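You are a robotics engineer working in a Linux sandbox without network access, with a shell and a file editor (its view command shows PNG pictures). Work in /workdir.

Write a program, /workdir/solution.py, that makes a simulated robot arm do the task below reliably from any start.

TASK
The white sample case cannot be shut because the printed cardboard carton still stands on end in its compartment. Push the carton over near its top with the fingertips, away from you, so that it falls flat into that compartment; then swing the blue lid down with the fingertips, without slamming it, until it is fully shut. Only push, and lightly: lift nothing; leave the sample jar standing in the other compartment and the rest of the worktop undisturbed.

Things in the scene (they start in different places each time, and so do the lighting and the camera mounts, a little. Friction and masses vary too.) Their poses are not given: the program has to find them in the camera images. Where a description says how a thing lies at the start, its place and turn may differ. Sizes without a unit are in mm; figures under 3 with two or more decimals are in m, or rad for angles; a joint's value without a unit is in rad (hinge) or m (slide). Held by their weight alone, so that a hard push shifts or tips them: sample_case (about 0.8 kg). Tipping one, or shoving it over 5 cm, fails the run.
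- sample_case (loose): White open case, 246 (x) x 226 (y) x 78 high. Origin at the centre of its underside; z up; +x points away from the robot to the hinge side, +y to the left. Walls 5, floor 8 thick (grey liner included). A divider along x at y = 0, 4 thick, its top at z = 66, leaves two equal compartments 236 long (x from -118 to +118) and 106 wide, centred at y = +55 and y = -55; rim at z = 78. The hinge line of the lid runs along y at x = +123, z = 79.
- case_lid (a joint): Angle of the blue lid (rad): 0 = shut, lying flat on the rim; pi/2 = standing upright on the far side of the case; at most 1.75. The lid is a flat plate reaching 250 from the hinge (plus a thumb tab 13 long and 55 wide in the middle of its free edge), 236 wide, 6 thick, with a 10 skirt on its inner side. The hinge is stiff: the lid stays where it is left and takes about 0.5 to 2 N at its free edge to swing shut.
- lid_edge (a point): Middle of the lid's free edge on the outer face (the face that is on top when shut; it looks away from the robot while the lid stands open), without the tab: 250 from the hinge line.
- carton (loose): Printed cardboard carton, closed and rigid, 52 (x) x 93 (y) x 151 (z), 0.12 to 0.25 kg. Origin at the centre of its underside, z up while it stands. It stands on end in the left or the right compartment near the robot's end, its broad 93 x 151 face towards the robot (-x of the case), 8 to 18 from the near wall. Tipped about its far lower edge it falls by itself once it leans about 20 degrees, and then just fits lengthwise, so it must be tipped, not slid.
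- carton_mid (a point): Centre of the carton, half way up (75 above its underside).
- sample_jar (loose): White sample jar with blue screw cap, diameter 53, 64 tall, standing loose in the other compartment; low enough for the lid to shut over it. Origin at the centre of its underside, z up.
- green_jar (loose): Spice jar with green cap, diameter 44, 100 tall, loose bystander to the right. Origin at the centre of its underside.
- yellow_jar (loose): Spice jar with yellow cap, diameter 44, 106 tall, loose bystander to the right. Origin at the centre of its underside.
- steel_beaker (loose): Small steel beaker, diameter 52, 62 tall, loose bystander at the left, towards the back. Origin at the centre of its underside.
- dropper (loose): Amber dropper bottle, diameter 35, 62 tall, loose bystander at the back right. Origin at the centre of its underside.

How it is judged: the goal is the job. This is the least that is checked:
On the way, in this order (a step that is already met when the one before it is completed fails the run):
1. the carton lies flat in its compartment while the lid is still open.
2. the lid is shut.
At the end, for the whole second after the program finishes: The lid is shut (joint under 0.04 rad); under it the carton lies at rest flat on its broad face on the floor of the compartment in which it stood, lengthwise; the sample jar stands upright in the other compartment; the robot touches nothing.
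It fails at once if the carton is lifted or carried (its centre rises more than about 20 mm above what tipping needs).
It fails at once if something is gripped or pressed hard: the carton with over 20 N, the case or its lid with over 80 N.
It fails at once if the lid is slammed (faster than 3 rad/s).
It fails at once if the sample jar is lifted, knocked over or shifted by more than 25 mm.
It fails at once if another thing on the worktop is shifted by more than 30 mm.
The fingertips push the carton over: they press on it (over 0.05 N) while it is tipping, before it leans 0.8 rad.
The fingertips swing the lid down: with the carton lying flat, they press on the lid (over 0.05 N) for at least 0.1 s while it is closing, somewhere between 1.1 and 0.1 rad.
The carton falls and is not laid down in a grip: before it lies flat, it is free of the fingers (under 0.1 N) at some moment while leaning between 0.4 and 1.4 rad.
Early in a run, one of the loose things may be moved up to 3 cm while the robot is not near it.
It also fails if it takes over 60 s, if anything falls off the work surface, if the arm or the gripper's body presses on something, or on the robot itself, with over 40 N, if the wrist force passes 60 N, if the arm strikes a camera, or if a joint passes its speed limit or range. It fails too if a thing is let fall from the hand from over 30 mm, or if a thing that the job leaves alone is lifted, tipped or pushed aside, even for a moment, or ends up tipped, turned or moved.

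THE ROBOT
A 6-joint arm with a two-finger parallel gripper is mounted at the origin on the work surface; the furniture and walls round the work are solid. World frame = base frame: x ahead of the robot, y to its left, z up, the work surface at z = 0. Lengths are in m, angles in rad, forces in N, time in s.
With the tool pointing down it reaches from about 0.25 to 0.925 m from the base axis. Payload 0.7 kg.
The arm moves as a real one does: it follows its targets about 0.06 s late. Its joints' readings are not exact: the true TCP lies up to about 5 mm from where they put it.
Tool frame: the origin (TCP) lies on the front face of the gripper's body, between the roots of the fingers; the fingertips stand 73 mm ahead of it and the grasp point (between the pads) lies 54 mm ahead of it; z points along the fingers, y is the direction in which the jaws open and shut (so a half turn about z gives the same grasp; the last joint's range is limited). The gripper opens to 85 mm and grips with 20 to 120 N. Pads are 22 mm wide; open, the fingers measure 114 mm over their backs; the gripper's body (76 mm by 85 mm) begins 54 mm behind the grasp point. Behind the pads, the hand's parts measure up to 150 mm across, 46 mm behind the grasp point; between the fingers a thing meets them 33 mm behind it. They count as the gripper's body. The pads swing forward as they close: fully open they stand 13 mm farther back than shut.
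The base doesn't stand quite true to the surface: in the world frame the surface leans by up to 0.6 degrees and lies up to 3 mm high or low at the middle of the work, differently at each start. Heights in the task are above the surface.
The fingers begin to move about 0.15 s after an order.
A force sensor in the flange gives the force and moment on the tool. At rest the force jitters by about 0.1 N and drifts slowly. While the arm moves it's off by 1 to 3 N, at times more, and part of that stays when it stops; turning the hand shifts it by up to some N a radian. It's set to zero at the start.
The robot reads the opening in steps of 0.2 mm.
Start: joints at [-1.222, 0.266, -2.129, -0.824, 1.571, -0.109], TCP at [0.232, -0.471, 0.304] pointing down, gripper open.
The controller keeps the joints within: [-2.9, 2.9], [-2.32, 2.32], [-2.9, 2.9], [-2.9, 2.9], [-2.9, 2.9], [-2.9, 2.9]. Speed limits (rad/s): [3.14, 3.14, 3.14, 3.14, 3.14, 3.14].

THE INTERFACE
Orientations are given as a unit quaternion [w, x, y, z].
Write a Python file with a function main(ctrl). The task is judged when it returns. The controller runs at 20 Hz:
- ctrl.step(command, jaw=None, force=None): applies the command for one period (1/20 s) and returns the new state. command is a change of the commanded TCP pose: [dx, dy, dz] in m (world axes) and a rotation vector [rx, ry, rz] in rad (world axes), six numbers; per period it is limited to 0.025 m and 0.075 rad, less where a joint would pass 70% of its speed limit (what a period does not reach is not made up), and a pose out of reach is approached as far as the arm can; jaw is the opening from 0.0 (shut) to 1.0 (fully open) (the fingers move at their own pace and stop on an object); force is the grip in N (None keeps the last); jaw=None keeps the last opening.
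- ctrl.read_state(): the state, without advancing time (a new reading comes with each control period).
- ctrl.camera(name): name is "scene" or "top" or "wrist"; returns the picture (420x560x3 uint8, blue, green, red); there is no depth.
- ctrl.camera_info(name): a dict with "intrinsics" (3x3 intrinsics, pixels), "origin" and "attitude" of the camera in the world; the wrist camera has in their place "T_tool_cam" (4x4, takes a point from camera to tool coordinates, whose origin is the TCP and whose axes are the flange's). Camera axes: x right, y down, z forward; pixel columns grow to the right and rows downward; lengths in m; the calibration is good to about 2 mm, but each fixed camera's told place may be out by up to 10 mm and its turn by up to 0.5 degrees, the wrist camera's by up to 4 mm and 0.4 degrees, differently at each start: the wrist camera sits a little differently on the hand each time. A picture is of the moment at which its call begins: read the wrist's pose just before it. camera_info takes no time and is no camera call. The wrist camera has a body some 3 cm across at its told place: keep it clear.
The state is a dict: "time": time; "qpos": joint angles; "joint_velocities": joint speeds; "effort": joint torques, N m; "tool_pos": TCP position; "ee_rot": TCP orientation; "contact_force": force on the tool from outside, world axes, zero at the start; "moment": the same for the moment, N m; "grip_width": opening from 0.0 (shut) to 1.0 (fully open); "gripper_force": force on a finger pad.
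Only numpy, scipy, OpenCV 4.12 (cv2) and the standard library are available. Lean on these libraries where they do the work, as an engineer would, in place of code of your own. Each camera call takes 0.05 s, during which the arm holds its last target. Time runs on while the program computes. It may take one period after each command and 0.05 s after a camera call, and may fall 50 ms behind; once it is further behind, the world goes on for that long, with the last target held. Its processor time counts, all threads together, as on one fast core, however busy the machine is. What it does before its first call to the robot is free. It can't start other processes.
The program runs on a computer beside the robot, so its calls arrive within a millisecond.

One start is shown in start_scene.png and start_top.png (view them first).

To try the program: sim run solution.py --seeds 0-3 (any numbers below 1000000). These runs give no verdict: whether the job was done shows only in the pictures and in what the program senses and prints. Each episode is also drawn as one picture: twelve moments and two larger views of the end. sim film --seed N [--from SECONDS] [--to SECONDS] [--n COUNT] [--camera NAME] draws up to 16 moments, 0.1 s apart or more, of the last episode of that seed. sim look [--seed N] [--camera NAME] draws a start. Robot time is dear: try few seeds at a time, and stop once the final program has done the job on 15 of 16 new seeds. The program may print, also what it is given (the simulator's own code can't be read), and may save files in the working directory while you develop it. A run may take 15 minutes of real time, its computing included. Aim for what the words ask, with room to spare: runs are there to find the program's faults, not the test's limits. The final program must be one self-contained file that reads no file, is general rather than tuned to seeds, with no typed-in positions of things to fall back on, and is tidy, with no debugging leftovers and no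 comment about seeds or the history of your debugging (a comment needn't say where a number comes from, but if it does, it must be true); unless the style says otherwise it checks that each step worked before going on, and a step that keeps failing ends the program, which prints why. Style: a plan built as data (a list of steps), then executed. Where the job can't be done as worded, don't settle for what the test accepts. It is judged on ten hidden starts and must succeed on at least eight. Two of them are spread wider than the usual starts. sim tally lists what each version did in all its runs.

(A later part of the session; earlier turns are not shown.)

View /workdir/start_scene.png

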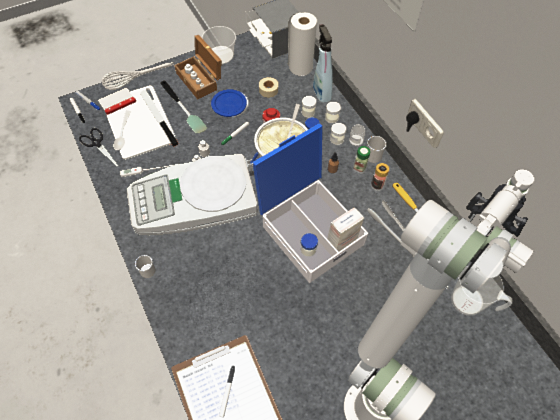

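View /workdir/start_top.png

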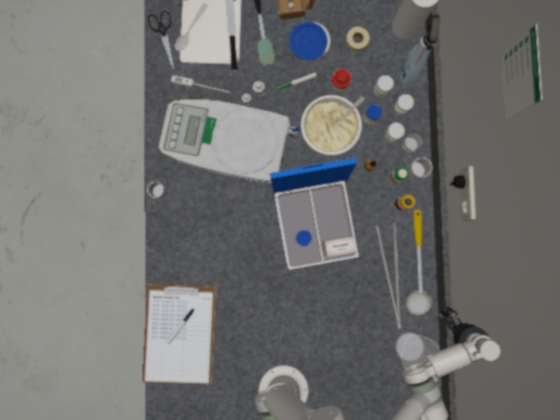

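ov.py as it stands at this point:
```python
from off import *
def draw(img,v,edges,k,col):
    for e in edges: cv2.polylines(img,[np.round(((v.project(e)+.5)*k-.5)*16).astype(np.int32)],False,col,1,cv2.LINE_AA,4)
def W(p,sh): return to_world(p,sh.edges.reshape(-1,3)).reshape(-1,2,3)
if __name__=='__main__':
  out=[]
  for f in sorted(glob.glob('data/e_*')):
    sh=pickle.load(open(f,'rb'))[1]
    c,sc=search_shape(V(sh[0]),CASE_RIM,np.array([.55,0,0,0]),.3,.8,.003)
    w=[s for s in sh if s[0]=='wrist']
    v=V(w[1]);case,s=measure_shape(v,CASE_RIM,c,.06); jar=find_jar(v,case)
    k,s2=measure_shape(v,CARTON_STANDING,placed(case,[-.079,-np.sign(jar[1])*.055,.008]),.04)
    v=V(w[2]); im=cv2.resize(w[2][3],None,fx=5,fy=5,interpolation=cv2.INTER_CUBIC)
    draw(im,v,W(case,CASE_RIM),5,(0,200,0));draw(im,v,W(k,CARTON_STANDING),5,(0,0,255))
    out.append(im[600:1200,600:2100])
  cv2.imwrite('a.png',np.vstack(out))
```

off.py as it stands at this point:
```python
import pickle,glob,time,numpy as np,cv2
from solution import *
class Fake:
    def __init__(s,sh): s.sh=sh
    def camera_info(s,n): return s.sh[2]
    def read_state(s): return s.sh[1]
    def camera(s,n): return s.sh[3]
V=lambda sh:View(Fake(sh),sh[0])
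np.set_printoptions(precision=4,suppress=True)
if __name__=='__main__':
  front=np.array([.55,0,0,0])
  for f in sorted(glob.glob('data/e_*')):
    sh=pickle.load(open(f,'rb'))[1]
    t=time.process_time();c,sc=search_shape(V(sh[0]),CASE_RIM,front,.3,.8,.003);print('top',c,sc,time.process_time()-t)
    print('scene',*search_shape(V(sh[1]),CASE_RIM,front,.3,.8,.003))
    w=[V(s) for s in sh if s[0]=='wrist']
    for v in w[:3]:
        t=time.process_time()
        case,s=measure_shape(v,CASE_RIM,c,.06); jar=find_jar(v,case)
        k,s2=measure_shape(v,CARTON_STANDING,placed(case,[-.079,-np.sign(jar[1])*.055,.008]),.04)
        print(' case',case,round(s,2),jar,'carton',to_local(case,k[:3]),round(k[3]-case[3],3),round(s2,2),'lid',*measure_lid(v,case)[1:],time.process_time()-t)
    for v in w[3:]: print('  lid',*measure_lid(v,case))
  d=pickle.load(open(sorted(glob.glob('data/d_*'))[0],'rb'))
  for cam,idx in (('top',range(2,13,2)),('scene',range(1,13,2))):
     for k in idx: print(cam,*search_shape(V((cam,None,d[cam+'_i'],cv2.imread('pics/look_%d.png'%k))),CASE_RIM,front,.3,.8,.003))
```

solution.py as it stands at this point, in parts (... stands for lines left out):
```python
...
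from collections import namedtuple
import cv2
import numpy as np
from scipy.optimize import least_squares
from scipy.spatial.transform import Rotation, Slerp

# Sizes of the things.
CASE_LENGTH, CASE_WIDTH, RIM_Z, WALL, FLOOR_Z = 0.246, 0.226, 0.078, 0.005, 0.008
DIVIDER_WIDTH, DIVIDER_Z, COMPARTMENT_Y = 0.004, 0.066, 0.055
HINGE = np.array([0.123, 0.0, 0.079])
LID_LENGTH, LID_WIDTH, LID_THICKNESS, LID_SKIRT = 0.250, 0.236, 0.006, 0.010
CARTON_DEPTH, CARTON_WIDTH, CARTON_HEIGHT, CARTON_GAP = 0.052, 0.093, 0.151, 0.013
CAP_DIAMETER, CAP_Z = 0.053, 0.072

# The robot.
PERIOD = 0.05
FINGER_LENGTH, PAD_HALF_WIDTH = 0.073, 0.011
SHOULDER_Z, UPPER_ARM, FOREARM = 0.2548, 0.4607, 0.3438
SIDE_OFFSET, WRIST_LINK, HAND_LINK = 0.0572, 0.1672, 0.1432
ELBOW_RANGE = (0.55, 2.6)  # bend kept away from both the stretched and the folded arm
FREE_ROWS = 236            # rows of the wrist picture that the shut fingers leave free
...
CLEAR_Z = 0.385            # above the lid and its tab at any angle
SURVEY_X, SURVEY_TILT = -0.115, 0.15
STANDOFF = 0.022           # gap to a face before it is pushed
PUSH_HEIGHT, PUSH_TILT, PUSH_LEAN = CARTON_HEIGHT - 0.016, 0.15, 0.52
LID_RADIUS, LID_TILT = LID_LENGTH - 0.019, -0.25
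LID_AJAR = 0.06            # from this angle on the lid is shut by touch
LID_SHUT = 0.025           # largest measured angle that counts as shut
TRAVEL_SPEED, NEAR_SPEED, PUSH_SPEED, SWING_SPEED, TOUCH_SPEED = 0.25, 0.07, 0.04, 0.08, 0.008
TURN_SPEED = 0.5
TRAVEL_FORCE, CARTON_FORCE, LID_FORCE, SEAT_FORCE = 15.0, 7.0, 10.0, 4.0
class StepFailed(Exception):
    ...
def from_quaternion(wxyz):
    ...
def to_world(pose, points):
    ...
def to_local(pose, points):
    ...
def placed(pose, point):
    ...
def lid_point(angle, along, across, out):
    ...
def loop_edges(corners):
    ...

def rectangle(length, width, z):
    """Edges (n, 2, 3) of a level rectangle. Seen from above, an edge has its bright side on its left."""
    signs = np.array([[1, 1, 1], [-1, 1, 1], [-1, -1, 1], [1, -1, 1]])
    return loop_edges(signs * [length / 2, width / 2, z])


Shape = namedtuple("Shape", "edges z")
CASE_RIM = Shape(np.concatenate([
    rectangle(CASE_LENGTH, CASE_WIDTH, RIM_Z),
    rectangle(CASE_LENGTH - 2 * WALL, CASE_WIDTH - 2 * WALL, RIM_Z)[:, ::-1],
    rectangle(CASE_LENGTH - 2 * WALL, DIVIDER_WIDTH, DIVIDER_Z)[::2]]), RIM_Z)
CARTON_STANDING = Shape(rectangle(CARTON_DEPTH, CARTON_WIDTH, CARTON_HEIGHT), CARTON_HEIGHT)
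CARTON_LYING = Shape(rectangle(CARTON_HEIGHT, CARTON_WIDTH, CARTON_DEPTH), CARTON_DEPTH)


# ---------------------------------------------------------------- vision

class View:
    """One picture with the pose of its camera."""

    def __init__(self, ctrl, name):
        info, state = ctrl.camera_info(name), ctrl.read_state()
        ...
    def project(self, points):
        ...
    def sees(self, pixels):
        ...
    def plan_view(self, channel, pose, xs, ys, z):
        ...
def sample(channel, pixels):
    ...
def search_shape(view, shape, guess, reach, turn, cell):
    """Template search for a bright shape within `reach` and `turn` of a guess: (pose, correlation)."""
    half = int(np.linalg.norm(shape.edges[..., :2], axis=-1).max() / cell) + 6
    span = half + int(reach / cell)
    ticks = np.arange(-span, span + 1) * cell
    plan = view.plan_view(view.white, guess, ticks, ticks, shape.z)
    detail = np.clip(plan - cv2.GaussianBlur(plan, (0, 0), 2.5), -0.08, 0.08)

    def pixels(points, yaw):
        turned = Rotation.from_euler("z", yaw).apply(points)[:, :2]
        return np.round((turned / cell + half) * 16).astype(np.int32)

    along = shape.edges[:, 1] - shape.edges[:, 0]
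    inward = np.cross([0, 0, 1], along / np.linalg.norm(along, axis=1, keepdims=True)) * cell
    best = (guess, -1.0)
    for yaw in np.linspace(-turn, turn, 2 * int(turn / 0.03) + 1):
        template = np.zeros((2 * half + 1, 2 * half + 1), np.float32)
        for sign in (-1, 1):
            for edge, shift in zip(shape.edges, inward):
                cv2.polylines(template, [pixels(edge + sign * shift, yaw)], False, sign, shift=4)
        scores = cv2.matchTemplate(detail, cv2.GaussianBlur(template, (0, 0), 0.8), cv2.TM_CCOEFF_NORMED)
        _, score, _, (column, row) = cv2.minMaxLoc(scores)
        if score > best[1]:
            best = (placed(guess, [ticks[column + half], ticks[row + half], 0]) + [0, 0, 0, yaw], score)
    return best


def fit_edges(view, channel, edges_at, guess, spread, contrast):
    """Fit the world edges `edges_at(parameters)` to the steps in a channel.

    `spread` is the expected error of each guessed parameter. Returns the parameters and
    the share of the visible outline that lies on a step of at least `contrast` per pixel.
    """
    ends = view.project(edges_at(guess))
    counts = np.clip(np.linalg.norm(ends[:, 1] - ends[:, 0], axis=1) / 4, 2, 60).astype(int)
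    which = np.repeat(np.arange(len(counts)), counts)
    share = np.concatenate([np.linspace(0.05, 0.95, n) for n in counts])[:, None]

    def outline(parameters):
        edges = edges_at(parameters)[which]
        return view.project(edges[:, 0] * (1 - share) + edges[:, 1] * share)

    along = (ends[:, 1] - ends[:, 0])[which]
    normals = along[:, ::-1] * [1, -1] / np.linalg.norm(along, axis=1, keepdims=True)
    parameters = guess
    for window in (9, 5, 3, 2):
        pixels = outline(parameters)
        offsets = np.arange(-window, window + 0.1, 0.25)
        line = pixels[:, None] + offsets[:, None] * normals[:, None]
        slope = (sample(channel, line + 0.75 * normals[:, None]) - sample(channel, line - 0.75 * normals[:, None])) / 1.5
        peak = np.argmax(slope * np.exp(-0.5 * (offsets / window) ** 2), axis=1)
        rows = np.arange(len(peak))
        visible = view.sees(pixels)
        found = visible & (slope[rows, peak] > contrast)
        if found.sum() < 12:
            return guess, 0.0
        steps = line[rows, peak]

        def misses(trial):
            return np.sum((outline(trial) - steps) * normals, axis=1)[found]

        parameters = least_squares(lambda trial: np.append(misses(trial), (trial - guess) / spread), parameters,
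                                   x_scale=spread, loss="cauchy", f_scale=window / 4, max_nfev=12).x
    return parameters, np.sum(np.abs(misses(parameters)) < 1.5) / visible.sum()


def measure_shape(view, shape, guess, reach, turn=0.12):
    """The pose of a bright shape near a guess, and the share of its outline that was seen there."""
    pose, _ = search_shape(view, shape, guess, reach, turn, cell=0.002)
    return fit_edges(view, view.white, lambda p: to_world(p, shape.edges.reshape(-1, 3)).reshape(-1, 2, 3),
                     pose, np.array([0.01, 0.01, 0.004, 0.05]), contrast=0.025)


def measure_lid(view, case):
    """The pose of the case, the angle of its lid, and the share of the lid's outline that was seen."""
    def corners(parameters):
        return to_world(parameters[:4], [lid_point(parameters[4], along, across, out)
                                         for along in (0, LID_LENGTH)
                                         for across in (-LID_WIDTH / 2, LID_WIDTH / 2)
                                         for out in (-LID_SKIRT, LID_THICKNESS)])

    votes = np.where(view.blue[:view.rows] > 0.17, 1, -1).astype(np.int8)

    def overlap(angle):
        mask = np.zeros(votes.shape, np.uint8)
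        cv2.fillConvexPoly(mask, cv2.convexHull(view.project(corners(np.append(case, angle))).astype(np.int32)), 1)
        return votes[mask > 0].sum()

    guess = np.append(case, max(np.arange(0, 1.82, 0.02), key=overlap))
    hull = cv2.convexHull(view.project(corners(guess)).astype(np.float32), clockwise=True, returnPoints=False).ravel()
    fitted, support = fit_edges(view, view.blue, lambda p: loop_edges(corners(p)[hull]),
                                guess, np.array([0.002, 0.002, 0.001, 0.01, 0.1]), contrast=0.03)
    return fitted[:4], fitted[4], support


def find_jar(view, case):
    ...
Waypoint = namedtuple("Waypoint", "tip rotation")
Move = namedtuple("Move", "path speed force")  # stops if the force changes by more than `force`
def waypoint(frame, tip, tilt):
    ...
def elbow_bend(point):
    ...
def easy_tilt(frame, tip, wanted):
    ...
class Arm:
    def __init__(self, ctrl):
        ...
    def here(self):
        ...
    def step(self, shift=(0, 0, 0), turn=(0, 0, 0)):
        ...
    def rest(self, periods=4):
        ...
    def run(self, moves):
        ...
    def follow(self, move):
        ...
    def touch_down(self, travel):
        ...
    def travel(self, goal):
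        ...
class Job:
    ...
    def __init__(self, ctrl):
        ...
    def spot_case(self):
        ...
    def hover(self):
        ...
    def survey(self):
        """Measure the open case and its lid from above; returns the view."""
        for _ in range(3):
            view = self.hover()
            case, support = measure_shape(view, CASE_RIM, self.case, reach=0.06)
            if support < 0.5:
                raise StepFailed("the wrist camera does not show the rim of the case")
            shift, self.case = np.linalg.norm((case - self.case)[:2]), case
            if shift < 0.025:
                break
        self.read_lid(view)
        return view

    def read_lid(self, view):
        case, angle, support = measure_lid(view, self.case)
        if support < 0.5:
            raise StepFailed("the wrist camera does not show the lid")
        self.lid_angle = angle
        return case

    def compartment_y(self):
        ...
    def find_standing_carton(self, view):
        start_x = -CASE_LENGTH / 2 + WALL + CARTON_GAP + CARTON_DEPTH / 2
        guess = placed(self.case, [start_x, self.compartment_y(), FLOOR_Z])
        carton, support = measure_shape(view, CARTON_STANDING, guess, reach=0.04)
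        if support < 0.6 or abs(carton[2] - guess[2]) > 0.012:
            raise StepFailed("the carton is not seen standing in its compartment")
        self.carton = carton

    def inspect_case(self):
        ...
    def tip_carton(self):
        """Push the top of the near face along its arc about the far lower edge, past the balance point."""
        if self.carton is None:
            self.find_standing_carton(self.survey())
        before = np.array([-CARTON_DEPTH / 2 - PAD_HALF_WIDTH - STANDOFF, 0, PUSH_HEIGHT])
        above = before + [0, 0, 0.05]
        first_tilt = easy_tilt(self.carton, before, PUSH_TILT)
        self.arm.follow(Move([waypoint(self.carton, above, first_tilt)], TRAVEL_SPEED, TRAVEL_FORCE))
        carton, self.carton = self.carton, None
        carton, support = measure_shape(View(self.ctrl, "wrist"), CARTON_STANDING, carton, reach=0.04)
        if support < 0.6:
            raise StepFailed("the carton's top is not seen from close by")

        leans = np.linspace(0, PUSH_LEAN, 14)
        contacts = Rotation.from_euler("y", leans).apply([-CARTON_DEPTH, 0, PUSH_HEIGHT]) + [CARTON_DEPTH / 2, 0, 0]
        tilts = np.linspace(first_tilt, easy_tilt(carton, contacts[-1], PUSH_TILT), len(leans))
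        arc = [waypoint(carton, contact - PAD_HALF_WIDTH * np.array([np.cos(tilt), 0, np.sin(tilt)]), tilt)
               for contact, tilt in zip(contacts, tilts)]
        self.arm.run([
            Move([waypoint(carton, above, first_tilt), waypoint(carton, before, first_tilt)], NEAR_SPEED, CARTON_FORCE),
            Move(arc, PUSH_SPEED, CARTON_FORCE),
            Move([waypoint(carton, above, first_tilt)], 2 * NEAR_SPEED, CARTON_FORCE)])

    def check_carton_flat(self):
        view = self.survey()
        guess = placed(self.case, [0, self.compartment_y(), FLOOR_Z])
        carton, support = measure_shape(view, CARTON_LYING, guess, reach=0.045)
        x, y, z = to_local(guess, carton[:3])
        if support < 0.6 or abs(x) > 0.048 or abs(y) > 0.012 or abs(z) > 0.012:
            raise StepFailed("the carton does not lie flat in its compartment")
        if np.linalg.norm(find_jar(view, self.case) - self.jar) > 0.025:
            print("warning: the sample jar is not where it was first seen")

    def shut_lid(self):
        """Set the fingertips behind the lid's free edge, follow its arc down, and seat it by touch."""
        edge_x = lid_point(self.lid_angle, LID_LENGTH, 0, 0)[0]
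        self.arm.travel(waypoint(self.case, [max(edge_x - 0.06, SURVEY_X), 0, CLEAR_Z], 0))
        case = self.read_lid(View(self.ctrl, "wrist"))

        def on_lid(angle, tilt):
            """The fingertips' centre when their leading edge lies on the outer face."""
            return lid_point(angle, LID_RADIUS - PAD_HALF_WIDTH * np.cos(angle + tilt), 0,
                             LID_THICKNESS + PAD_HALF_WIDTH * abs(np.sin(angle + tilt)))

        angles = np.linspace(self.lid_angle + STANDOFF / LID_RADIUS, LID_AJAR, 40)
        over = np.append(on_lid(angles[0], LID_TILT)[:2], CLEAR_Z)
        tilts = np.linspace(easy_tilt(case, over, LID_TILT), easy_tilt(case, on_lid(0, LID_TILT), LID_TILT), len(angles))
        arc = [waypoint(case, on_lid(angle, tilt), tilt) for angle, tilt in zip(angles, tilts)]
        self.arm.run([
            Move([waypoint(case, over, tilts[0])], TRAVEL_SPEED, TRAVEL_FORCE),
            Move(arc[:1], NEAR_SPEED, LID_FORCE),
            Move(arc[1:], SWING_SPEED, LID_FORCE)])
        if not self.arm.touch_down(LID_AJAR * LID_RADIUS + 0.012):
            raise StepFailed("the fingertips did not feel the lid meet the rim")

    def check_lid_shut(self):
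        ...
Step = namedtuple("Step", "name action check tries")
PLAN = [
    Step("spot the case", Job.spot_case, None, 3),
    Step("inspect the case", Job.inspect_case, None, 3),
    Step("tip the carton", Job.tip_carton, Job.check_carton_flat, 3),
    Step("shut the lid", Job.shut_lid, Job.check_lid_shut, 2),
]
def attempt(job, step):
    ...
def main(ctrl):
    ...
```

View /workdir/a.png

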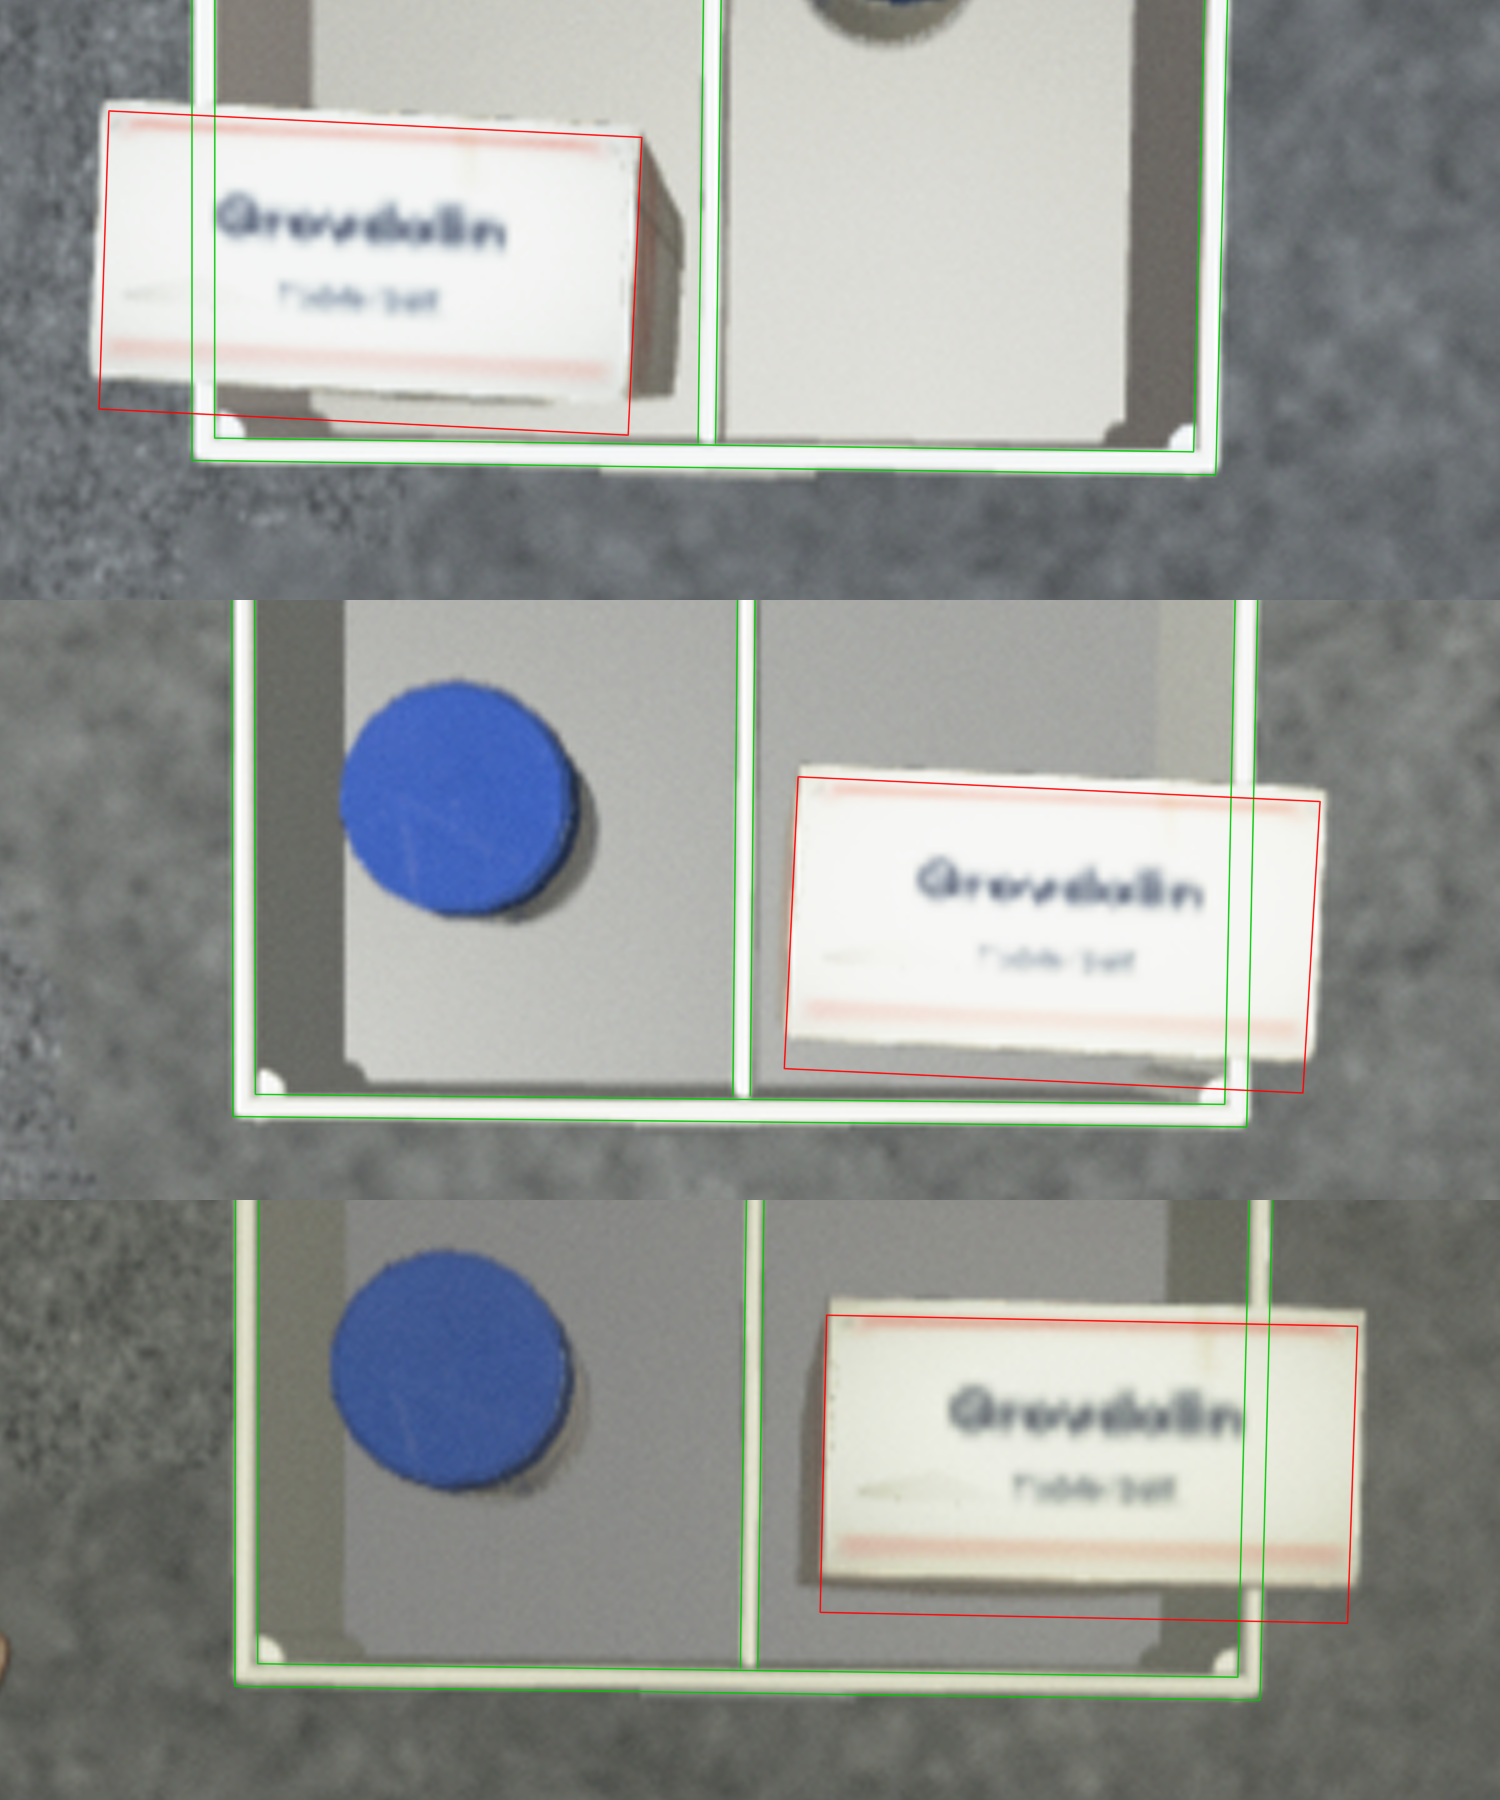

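```bash
cd /workdir; python3 - <<'E'
s=open('solution.py').read()
a=s.index('Shape = namedtuple'); b=s.index('# ---------------------------------------------------------------- vision')
s=s[:a]+'''# Bright level shapes that are looked for: outline, height, and how well the height of their base is known.
Shape = namedtuple("Shape", "edges z z_spread")
CASE_RIM = Shape(np.concatenate([
    rectangle(CASE_LENGTH, CASE_WIDTH, RIM_Z),
    rectangle(CASE_LENGTH - 2 * WALL, CASE_WIDTH - 2 * WALL, RIM_Z)[:, ::-1],
    rectangle(CASE_LENGTH - 2 * WALL, DIVIDER_WIDTH, DIVIDER_Z)]), RIM_Z, 0.005)
CARTON_STANDING = Shape(rectangle(CARTON_TOP_DEPTH, CARTON_WIDTH, CARTON_HEIGHT), CARTON_HEIGHT, 0.0001)
CARTON_LYING = Shape(rectangle(CARTON_HEIGHT, CARTON_WIDTH, CARTON_DEPTH), CARTON_DEPTH, 0.0001)


'''+s[b:]
s=s.replace("CAP_DIAMETER, CAP_Z =","CARTON_TOP_DEPTH = 0.047  # the top face shows narrower in the pictures than the carton is\nCAP_DIAMETER, CAP_Z =")
a=s.index('    plan = view.plan_view(view.white'); b=s.index('        _, score, _, (column')
s=s[:a]+'''
    def detail(picture):
        return np.clip(picture - cv2.GaussianBlur(picture, (0, 0), 2.5), -0.1, 0.1)

    plan = detail(view.plan_view(view.white, guess, ticks, ticks, shape.z))
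    size, fine = 2 * half + 1, 4
    best = (guess, -1.0)
    for yaw in np.linspace(-turn, turn, 2 * int(turn / 0.03) + 1):
        corners = Rotation.from_euler("z", yaw).apply(shape.edges[:, 0])[:, :2]
        loops = np.round((corners / cell + size / 2) * fine - 0.5).astype(np.int32).reshape(-1, 4, 2)
        drawing = cv2.fillPoly(np.zeros((size * fine, size * fine), np.float32), list(loops), 0.4)
        template = detail(cv2.GaussianBlur(cv2.resize(drawing, (size, size), interpolation=cv2.INTER_AREA), (0, 0), 0.8))
        scores = cv2.matchTemplate(plan, template, cv2.TM_CCOEFF_NORMED)
'''+s[b:]
a=s.index('        parameters = least_squares'); b=s.index('    return parameters, np.sum')
s=s[:a]+'''        for _ in range(3):
            weights = 1 / np.hypot(1, misses(parameters) / (window / 3))
            parameters = least_squares(lambda trial: np.append(weights * misses(trial), (trial - guess) / spread),
                                       parameters, x_scale=spread, max_nfev=2).x
'''+s[b:]
s=s.replace("np.array([0.01, 0.01, 0.004, 0.05])","np.array([0.01, 0.01, shape.z_spread, 0.05])")
s=s.replace("np.array([0.002, 0.002, 0.001, 0.01, 0.1])","np.array([0.001, 0.001, 0.0005, 0.005, 0.1])")
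s=s.replace('''def measure_lid(view, case):
    """The pose of the case, the angle of its lid, and the share of the lid's outline that was seen."""''','''def measure_lid(view, case, angles):
    """The pose of the case, the lid's angle (near one of `angles`), and the share of its outline that was seen."""''').replace("max(np.arange(0, 1.82, 0.02), key=overlap)","max(angles, key=overlap)")
s=s.replace('''    def read_lid(self, view):
        case, angle, support = measure_lid(view, self.case)''','''    def read_lid(self, view, lowest=0.0, highest=1.8):
        case, angle, support = measure_lid(view, self.case, np.arange(lowest, highest, 0.02))''')
s=s.replace('''self.read_lid(View(self.ctrl, "wrist"))''','''self.read_lid(View(self.ctrl, "wrist"), self.lid_angle - 0.1, self.lid_angle + 0.1)''')
s=s.replace("if support < 0.6 or abs(carton[2] - guess[2]) > 0.012:","if support < 0.6:").replace("x, y, z = to_local(guess","x, y, _ = to_local(guess").replace(" or abs(z) > 0.012","")
open('solution.py','w').write(s)
s=open('off.py').read()
s=s.replace("measure_lid(v,case)[1:]","measure_lid(v,case,np.arange(0,1.8,.02))[1:]").replace("*measure_lid(v,case))","*measure_lid(v,case,np.arange(1.5,1.8,.02)))")
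s=s.replace("    for v in w[3:]","""        print('     dims',*fit_edges(v,v.white,lambda p:to_world(np.r_[p[:2],k[2],p[2]],rectangle(p[3],p[4],.151).reshape(-1,3)).reshape(-1,2,3),np.r_[k[:2],k[3],.047,.093],np.ones(5)*.01,.025))
    for v in w[3:]""")
open('off.py','w').write(s)
E
python3 off.py
```

```text
top [ 0.517   0.105   0.     -0.1538] 0.5208778381347656 0.3294178350000001
scene [ 0.517   0.105   0.     -0.1538] 0.49793171882629395
 case [ 0.5169  0.1003 -0.0036 -0.1563] 0.94 [ 0.01  -0.044] carton [-0.0847  0.0518  0.008 ] -0.045 0.79 lid 1.6806913952381817 0.6902654867256637 0.08952441299999991
     dims [ 0.4417  0.1657 -0.1995  0.047   0.0898] 0.9655172413793104
 case [ 0.5169  0.1002 -0.0049 -0.1561] 0.94 [ 0.01  -0.042] carton [-0.0842  0.0518  0.008 ] -0.035 0.83 lid 1.6543912344935994 0.6491228070175439 0.08872691299999991
     dims [ 0.442   0.1657 -0.1904  0.047   0.0898] 1.0
 case [ 0.5164  0.0999 -0.0044 -0.1547] 0.94 [ 0.008 -0.042] carton [-0.0843  0.0525  0.008 ] -0.039 0.81 lid 1.0 0.0 0.07361280300000006
     dims [ 0.4415  0.1653 -0.1936  0.0457  0.0895] 0.9879518072289156
  lid [ 0.5262  0.0982 -0.0037 -0.1549] 1.600235290620722 0.7448979591836735
  lid [ 0.5153  0.1014 -0.0044 -0.154 ] 1.67578318857499 1.0
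top [ 0.559  -0.108   0.     -0.2769] 0.566634476184845 0.3252169300000003
scene [ 0.544  -0.093   0.     -0.2769] 0.5228171944618225
 case [ 0.5452 -0.1155 -0.0071 -0.2894] 0.98 [-0.052  0.064] carton [-0.0812 -0.0567  0.008 ] -0.032 0.83 lid 1.607467178271173 0.6902654867256637 0.09609131599999987
     dims [ 0.4517 -0.1452 -0.3224  0.047   0.0891] 1.0
 case [ 0.5452 -0.1156 -0.0067 -0.2894] 0.97 [-0.05   0.064] carton [-0.0807 -0.054   0.008 ] -0.036 0.85 lid 1.6017398917099646 0.6548672566371682 0.09440336800000004
     dims [ 0.4521 -0.1453 -0.3263  0.047   0.0892] 1.0
 case [ 0.5449 -0.1155 -0.0069 -0.2883] 0.94 [-0.052  0.064] carton [-0.0809 -0.0567  0.008 ] -0.036 0.89 lid 1.74 0.0 0.07563501200000022
     dims [ 0.4518 -0.1451 -0.3239  0.0458  0.0891] 0.9753086419753086
  lid [ 0.5487 -0.1169 -0.0067 -0.2898] 1.5937342885815027 0.5533980582524272
  lid [ 0.5436 -0.1143 -0.0067 -0.2867] 1.6056955305627165 1.0
top [0.505  0.075  0.     0.3077] 0.5703763365745544 0.3317136450000002
scene [0.517  0.069  0.     0.3077] 0.41887807846069336
 case [ 0.5069  0.061  -0.0045  0.2992] 0.96 [-0.052  0.068] carton [-0.0762 -0.0602  0.008 ] -0.006 0.82 lid 1.6451249166491695 0.6902654867256637 0.09427566699999979
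     dims [ 0.4515 -0.0176  0.2946  0.047   0.0893] 1.0
 case [ 0.5072  0.0607 -0.0037  0.2997] 0.96 [-0.052  0.068] carton [-0.076  -0.0585  0.008 ] -0.007 0.93 lid 1.618484767787095 0.6610169491525424 0.09843252200000041
     dims [ 0.4519 -0.0176  0.293   0.047   0.0894] 1.0
 case [ 0.5074  0.061  -0.0039  0.3008] 0.94 [-0.052  0.068] carton [-0.0763 -0.0602  0.008 ] -0.005 0.83 lid 1.6600000000000001 0.0 0.0742027519999997
     dims [ 0.452  -0.0175  0.2946  0.0458  0.0892] 1.0
  lid [ 0.5169  0.0636 -0.0032  0.2995] 1.5793774611363494 0.6923076923076923
  lid [ 0.5067  0.0604 -0.0038  0.3017] 1.6428547366972897 1.0
top [0.544  0.087  0.     0.3385] 0.5156517028808594
top [ 0.577  -0.096   0.     -0.2462] 0.573967456817627
top [ 0.553  -0.132   0.      0.0615] 0.5007032155990601
top [0.502  0.123  0.     0.3077] 0.511595606803894
top [ 0.526   0.12    0.     -0.1231] 0.5024584531784058
top [ 0.526   0.054   0.     -0.0923] 0.5987750887870789
scene [0.472  0.042  0.     0.2462] 0.43243178725242615
scene [ 0.529  -0.099   0.     -0.3077] 0.44133704900741577
scene [ 0.493  -0.15    0.     -0.0308] 0.36818578839302063
scene [0.49   0.09   0.     0.2462] 0.4789985716342926
scene [ 0.466   0.09    0.     -0.1846] 0.4568893015384674
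scene [ 0.463   0.018   0.     -0.0923] 0.45424386858940125
```

```bash
cd /workdir; python3 - <<'E'
s=open('solution.py').read()
s=s.replace("CARTON_TOP_DEPTH = 0.047  # the top face shows narrower in the pictures than the carton is","CARTON_TOP = (0.0465, 0.0895)  # the top face shows a little smaller in the pictures than the carton is")
s=s.replace("rectangle(CARTON_TOP_DEPTH, CARTON_WIDTH, CARTON_HEIGHT)","rectangle(*CARTON_TOP, CARTON_HEIGHT)")
s=s.replace('''    fitted, support = fit_edges(view, view.blue, lambda p: loop_edges(corners(p)[hull]),''','''    sides = loop_edges(hull)
    sides = sides[sides.max(axis=1) >= 4]  # without the hinge side, which has no skirt
    fitted, support = fit_edges(view, view.blue, lambda p: corners(p)[sides],''')
open('solution.py','w').write(s)
E
python3 off.py | grep -v -e dims -e ^top -e ^scene
cat > dbg_tail.py <<'E'

# ---- development wrapper
import pickle, time as _t
_main=main; _ms=measure_shape; _ml=measure_lid; _fol=Arm.follow; _td=Arm.touch_down
np.set_printoptions(precision=4,suppress=True,linewidth=200)
class Rec:
    def __init__(s,c): s.c=c; s.log=[]; s.shots=[]; s.marks=[]
    def step(s,*a,**k): r=s.c.step(*a,**k); s.log.append(r); return r
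    def read_state(s): return s.c.read_state()
    def camera_info(s,n): return s.c.camera_info(n)
    def camera(s,n):
        st=s.c.read_state(); im=s.c.camera(n); s.shots.append((n,st,s.c.camera_info(n),im)); return im
def main(ctrl):
    global measure_shape, measure_lid
    r=Rec(ctrl); fits=[]
    T=lambda:'%5.1f'%ctrl.read_state()['time']
    def ms(v,sh,g,*a,**k):
        o=_ms(v,sh,g,*a,**k); n='case' if sh is CASE_RIM else 'stand' if sh is CARTON_STANDING else 'lying'
        print(T(),n,o[0],'d',to_local(g,o[0][:3])[:2],'%.3f'%(o[0][3]-g[3]),'sup %.2f'%o[1]); fits.append((len(r.shots)-1,n,o)); return o
    def ml(v,c,a):
        o=_ml(v,c,a); print(T(),'lid %.3f'%o[1],'d',o[0]-c,'sup %.2f'%o[2]); fits.append((len(r.shots)-1,'lid',o)); return o
    def fol(self,m):
        n=len(r.log); f0=ctrl.read_state()['contact_force']
        try: _fol(self,m)
        finally: r.marks.append((n,len(r.log),m.force,max(np.linalg.norm(s['contact_force']-f0) for s in r.log[n:])))
    def td(self,t):
        n=len(r.log); z=self.here().tip[2]; o=_td(self,t); print(T(),'touch',o,'sank %.4f'%(z-self.here().tip[2]),np.round([s['contact_force'][2] for s in r.log[-6:]],1)); return o
    measure_shape=ms; measure_lid=ml; Arm.follow=fol; Arm.touch_down=td
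    try: _main(r)
    finally:
        q=np.array([s['qpos'] for s in r.log]); print('q3',q[:,2].min().round(2),q[:,2].max().round(2),'loads',' '.join('%.1f/%d'%(m[3],m[2]) for m in r.marks))
        r.camera('top')
        name='r_%d'%int(_t.time()*1000); print(name)
        pickle.dump((r.log,r.shots,fits,r.marks),open('/workdir/data/%s.pkl'%name,'wb'))
E
cat solution.py dbg_tail.py > dbg.py; sim run dbg.py --seeds 5
```

```text
 case [ 0.5169  0.1003 -0.0036 -0.1563] 0.94 [ 0.01  -0.044] carton [-0.0844  0.0529  0.008 ] -0.033 0.96 lid 1.693946611918543 1.0 0.09646050600000011
 case [ 0.5169  0.1002 -0.0049 -0.1561] 0.94 [ 0.01  -0.042] carton [-0.0838  0.053   0.008 ] -0.034 1.0 lid 1.6865742262881007 1.0 0.09699338600000007
 case [ 0.5164  0.0999 -0.0044 -0.1547] 0.94 [ 0.008 -0.042] carton [-0.0841  0.0531  0.008 ] -0.038 0.99 lid 1.0 0.0 0.07419922299999993
  lid [ 0.5174  0.0997 -0.0045 -0.1554] 1.684063885235287 1.0
  lid [ 0.5156  0.1013 -0.0044 -0.1544] 1.671611866550891 1.0
 case [ 0.5452 -0.1155 -0.0071 -0.2894] 0.98 [-0.052  0.064] carton [-0.081  -0.0552  0.008 ] -0.035 1.0 lid 1.6189574536042146 1.0 0.08871926100000005
 case [ 0.5452 -0.1156 -0.0067 -0.2894] 0.97 [-0.05   0.064] carton [-0.0804 -0.0551  0.008 ] -0.035 1.0 lid 1.6156397884825107 1.0 0.08918088199999996
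 case [ 0.5449 -0.1155 -0.0069 -0.2883] 0.94 [-0.052  0.064] carton [-0.0809 -0.0548  0.008 ] -0.034 0.99 lid 1.74 0.0 0.0742506030000003
  lid [ 0.546  -0.116  -0.0069 -0.2896] 1.6117020575365828 1.0
  lid [ 0.5446 -0.1146 -0.0069 -0.2874] 1.5876587560696522 1.0
 case [ 0.5069  0.061  -0.0045  0.2992] 0.96 [-0.052  0.068] carton [-0.0759 -0.0587  0.008 ] -0.003 1.0 lid 1.6570229969550905 1.0 0.08035728800000008
 case [ 0.5072  0.0607 -0.0037  0.2997] 0.96 [-0.052  0.068] carton [-0.0758 -0.0585  0.008 ] -0.006 1.0 lid 1.6504690105701414 1.0 0.08725658300000028
 case [ 0.5074  0.061  -0.0039  0.3008] 0.94 [-0.052  0.068] carton [-0.0762 -0.0586  0.008 ] -0.005 1.0 lid 1.6600000000000001 0.0 0.07613991199999948
  lid [ 0.5086  0.0611 -0.0039  0.2991] 1.649223427029943 1.0
  lid [ 0.5071  0.0606 -0.0039  0.3006] 1.6373043617895617 1.0
seed 5: ran (28.28 s, 0.33 s of it while the program computed)
  peaks (forces smoothed over 0.04 s; joint_speed as a share of its limit): {'wrist_N': 10.85, 'joint_speed': 0.37}
  printed:
      4.3 case [ 0.5165  0.0998 -0.0051 -0.1554] d [ 0.0003 -0.0052] -0.002 sup 0.95
      4.3 lid 1.703 d [ 0.0006 -0.0002 -0.     -0.0007] sup 1.00
      4.3 stand [ 0.4363  0.1662  0.0029 -0.1845] d [-0.0105 -0.0017] -0.029 sup 0.92
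      5.7 stand [ 0.4361  0.1667  0.0029 -0.1813] d [-0.0003  0.0004] 0.003 sup 0.91
     13.1 case [ 0.517   0.0998 -0.0053 -0.1558] d [0.0005 0.0001] -0.000 sup 0.98
     13.1 lid 1.701 d [ 0.0005 -0.0002 -0.     -0.0008] sup 1.00
     13.2 lying [ 0.5493  0.1462  0.0027 -0.1674] d [ 0.0247 -0.0041] -0.012 sup 0.80
     14.5 lid 1.678 d [-0.0001  0.0005 -0.0004  0.001 ] sup 1.00
     24.0 touch True sank 0.0102 [1.1 1.  1.  0.9 1.7 8.2]
     26.9 lid 0.010 d [-0.0016  0.001   0.0001  0.0079] sup 0.99
    done: the carton lies flat and the lid is shut
    q3 -2.6 -1.04 loads 1.8/15 3.4/15 2.6/15 1.6/7 1.9/7 2.0/7 2.4/15 1.9/15 2.2/15 2.8/15 1.6/10 4.8/10 10.8/15 1.9/15
    r_1799220116447
seed 5 drawn, picture: /workdir/pics/film_5_5.png
1 run
```

View /workdir/pics/film_5_5.png

```bash
cd /workdir; cat > rv.py <<'E'
from ov import *
import sys
rows=[]
for f in sorted(glob.glob('data/r_*'))[-int(sys.argv[1]):]:
    log,shots,fits,marks=pickle.load(open(f,'rb')); ims={}
    for i,n,o in fits:
        if shots[i][0]!='wrist': continue
        im=ims.setdefault(i,shots[i][3].copy()); v=V(shots[i])
        if n=='lid':
            e=loop_edges(to_world(o[0],[lid_point(o[1],a,b,.006) for a,b in((0,-.118),(.25,-.118),(.25,.118),(0,.118))]))
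        else: e=W(o[0],dict(case=CASE_RIM,stand=CARTON_STANDING,lying=CARTON_LYING)[n])
        if n!='case': draw(im,v,e,1,(0,0,255))
    r=[x[:300,80:480] for x in ims.values()][:5]; r+=[r[0]*0]*(5-len(r))
    cv2.putText(r[0],f[-9:-4],(0,20),0,.6,(0,255,255),2) if r[0].flags.c_contiguous else None
    rows.append(np.hstack(r))
cv2.imwrite('a.png',np.vstack(rows))
E
python3 rv.py 1; python3 - <<'E'
import pickle,glob,numpy as np,cv2
np.set_printoptions(precision=2,suppress=True,linewidth=200)
log,shots,fits,marks=pickle.load(open(sorted(glob.glob('/workdir/data/r_*'))[-1],'rb'))
for m in (4,11):
  print('move',m)
  for s in log[marks[m][0]:marks[m][1]:5]: print(round(s['time'],2),s['tool_pos']*1000,s['contact_force'])
for s in log[marks[12][0]-4:marks[12][0]+8]: print(round(s['time'],2),s['tool_pos']*1000,s['contact_force'])
a=cv2.imread('/workdir/a.png'); b=cv2.resize(shots[3][3][30:255,80:480],None,fx=5,fy=5,interpolation=cv2.INTER_CUBIC)
cv2.imwrite('/workdir/a.png',np.vstack([a,b]))
E
```

View /workdir/a.png

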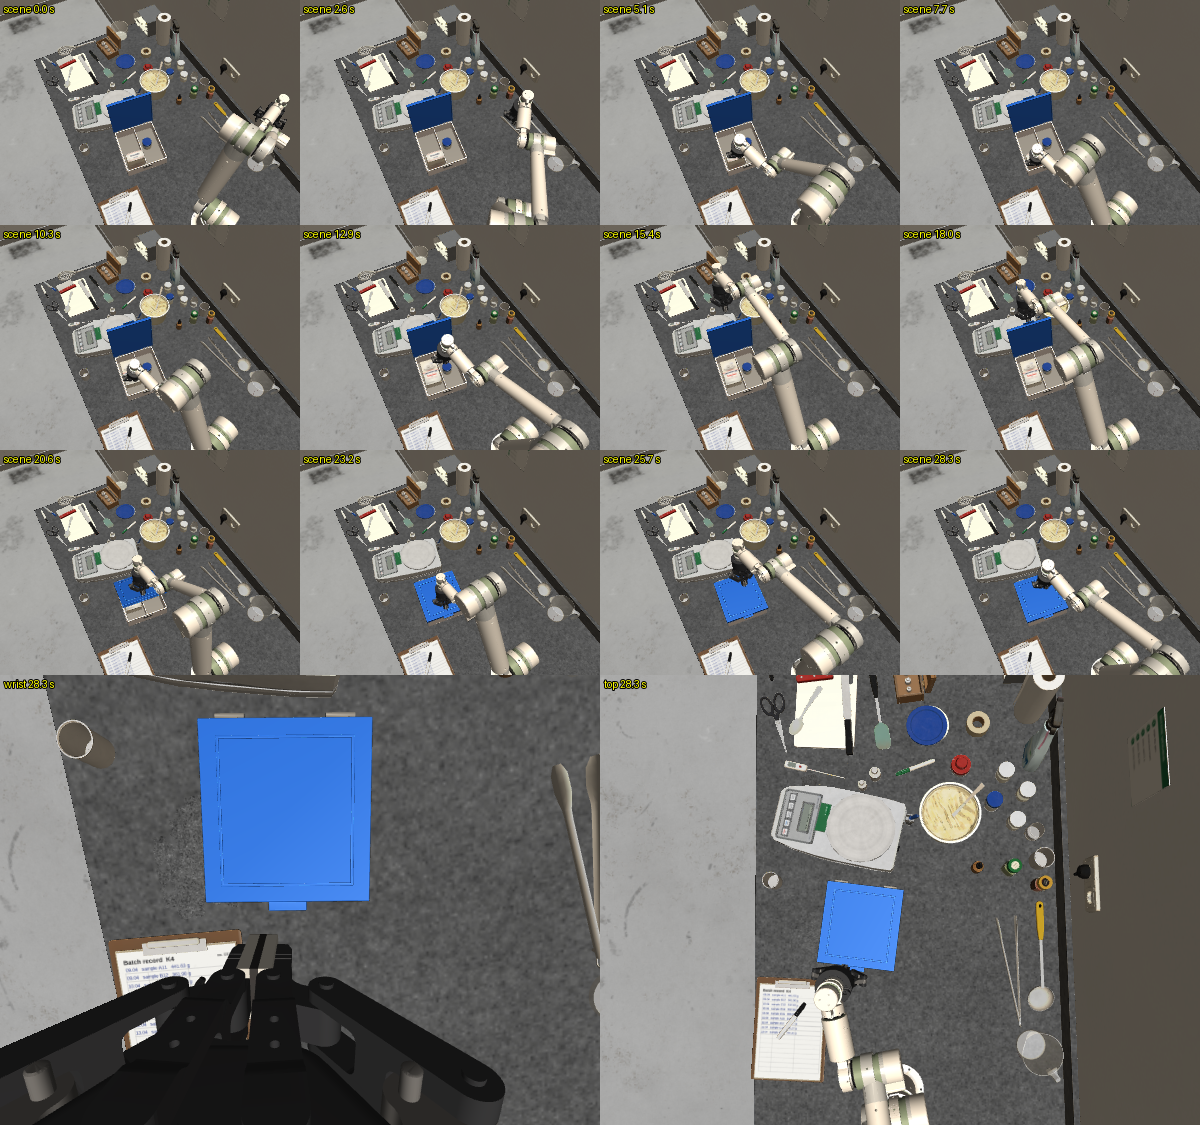

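```text
move 4
6.92 [369.78 178.76 211.29] [-1.04 -1.67  0.01]
7.17 [369.77 178.76 210.88] [-1.94 -1.9   0.02]
7.42 [376.88 178.36 210.4 ] [-1.83 -1.74  0.  ]
7.67 [387.15 175.74 209.73] [-1.84 -1.38 -0.4 ]
7.92 [398.02 173.66 210.55] [-2.01 -1.53 -0.05]
8.18 [409.74 171.5  213.9 ] [-1.98 -1.48 -0.32]
8.43 [422.31 169.2  218.37] [-1.34 -1.36 -1.41]
8.68 [434.34 166.95 218.83] [-1.27 -1.12 -0.21]
8.93 [445.15 164.93 218.28] [-1.64 -1.27  0.02]
9.18 [453.87 163.33 217.43] [-1.65 -0.87  0.15]
9.43 [459.56 162.22 216.37] [-1.98 -1.11 -0.13]
9.68 [461.63 161.81 215.94] [-1.83 -0.98 -0.06]
move 11
17.23 [717.96  68.59 367.07] [-0.27 -1.8   0.69]
17.48 [716.04  68.57 363.72] [ 0.07 -2.1  -0.08]
17.73 [708.46  68.51 367.15] [ 0.62 -1.45 -0.01]
17.98 [696.41  69.65 370.43] [ 0.64 -1.39 -0.4 ]
18.23 [680.62  73.8  372.22] [ 1.56 -3.01 -0.04]
18.48 [661.31  77.5  372.95] [ 3.19 -4.95  1.64]
18.73 [639.28  81.2  371.34] [ 2.14 -3.44  2.24]
18.98 [615.34  85.04 367.13] [ 1.76 -2.53  2.06]
19.23 [590.31  88.99 359.81] [ 1.78 -2.57  2.23]
19.48 [565.16  92.98 349.06] [ 1.26 -1.92  2.47]
19.73 [540.84  96.81 334.97] [ 0.72 -1.9   2.95]
19.98 [518.29 100.34 317.87] [ 0.36 -2.52  2.3 ]
20.23 [498.19 103.48 298.4 ] [ 0.51 -2.    1.83]
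20.48 [481.22 106.07 280.23] [ 1.73 -1.07  1.41]
20.73 [467.32 108.23 259.28] [-0.38 -2.82  1.25]
20.98 [456.91 109.95 237.93] [ 0.33 -1.94  2.26]
21.23 [449.5  111.15 217.99] [ 0.52 -1.56  2.01]
21.48 [444.98 111.67 198.04] [-0.27 -1.15  1.62]
21.73 [442.08 112.01 182.57] [-0.16 -0.76  1.34]
21.98 [440.55 112.19 172.12] [ 0.79 -1.45  0.9 ]
22.23 [439.81 112.25 166.39] [ 0.68 -1.08  0.92]
22.48 [439.65 112.27 165.4 ] [ 0.78 -1.3   1.33]
23.83 [439.62 112.35 156.26] [-0.42 -1.6   0.98]
23.88 [439.61 112.34 155.85] [-0.65 -1.61  0.92]
23.93 [439.62 112.35 155.47] [-1.08 -1.78  1.72]
23.98 [439.66 112.37 155.19] [-4.01 -2.02  8.25]
24.03 [439.66 112.37 155.11] [-5.29 -2.02 10.77]
24.08 [439.62 112.35 155.14] [-3.1  -2.15  8.9 ]
24.13 [438.47 112.22 155.85] [-0.41 -2.42 -1.1 ]
24.18 [436.28 111.98 158.36] [-0.39 -2.31 -0.59]
24.23 [435.48 111.91 163.94] [-0.84 -1.19 -1.58]
24.28 [435.59 111.92 171.91] [-0.2  -1.04 -0.29]
24.33 [435.85 111.96 181.48] [-0.77 -1.14 -0.08]
24.38 [436.06 111.97 192.34] [-0.2  -2.5  -0.07]
```

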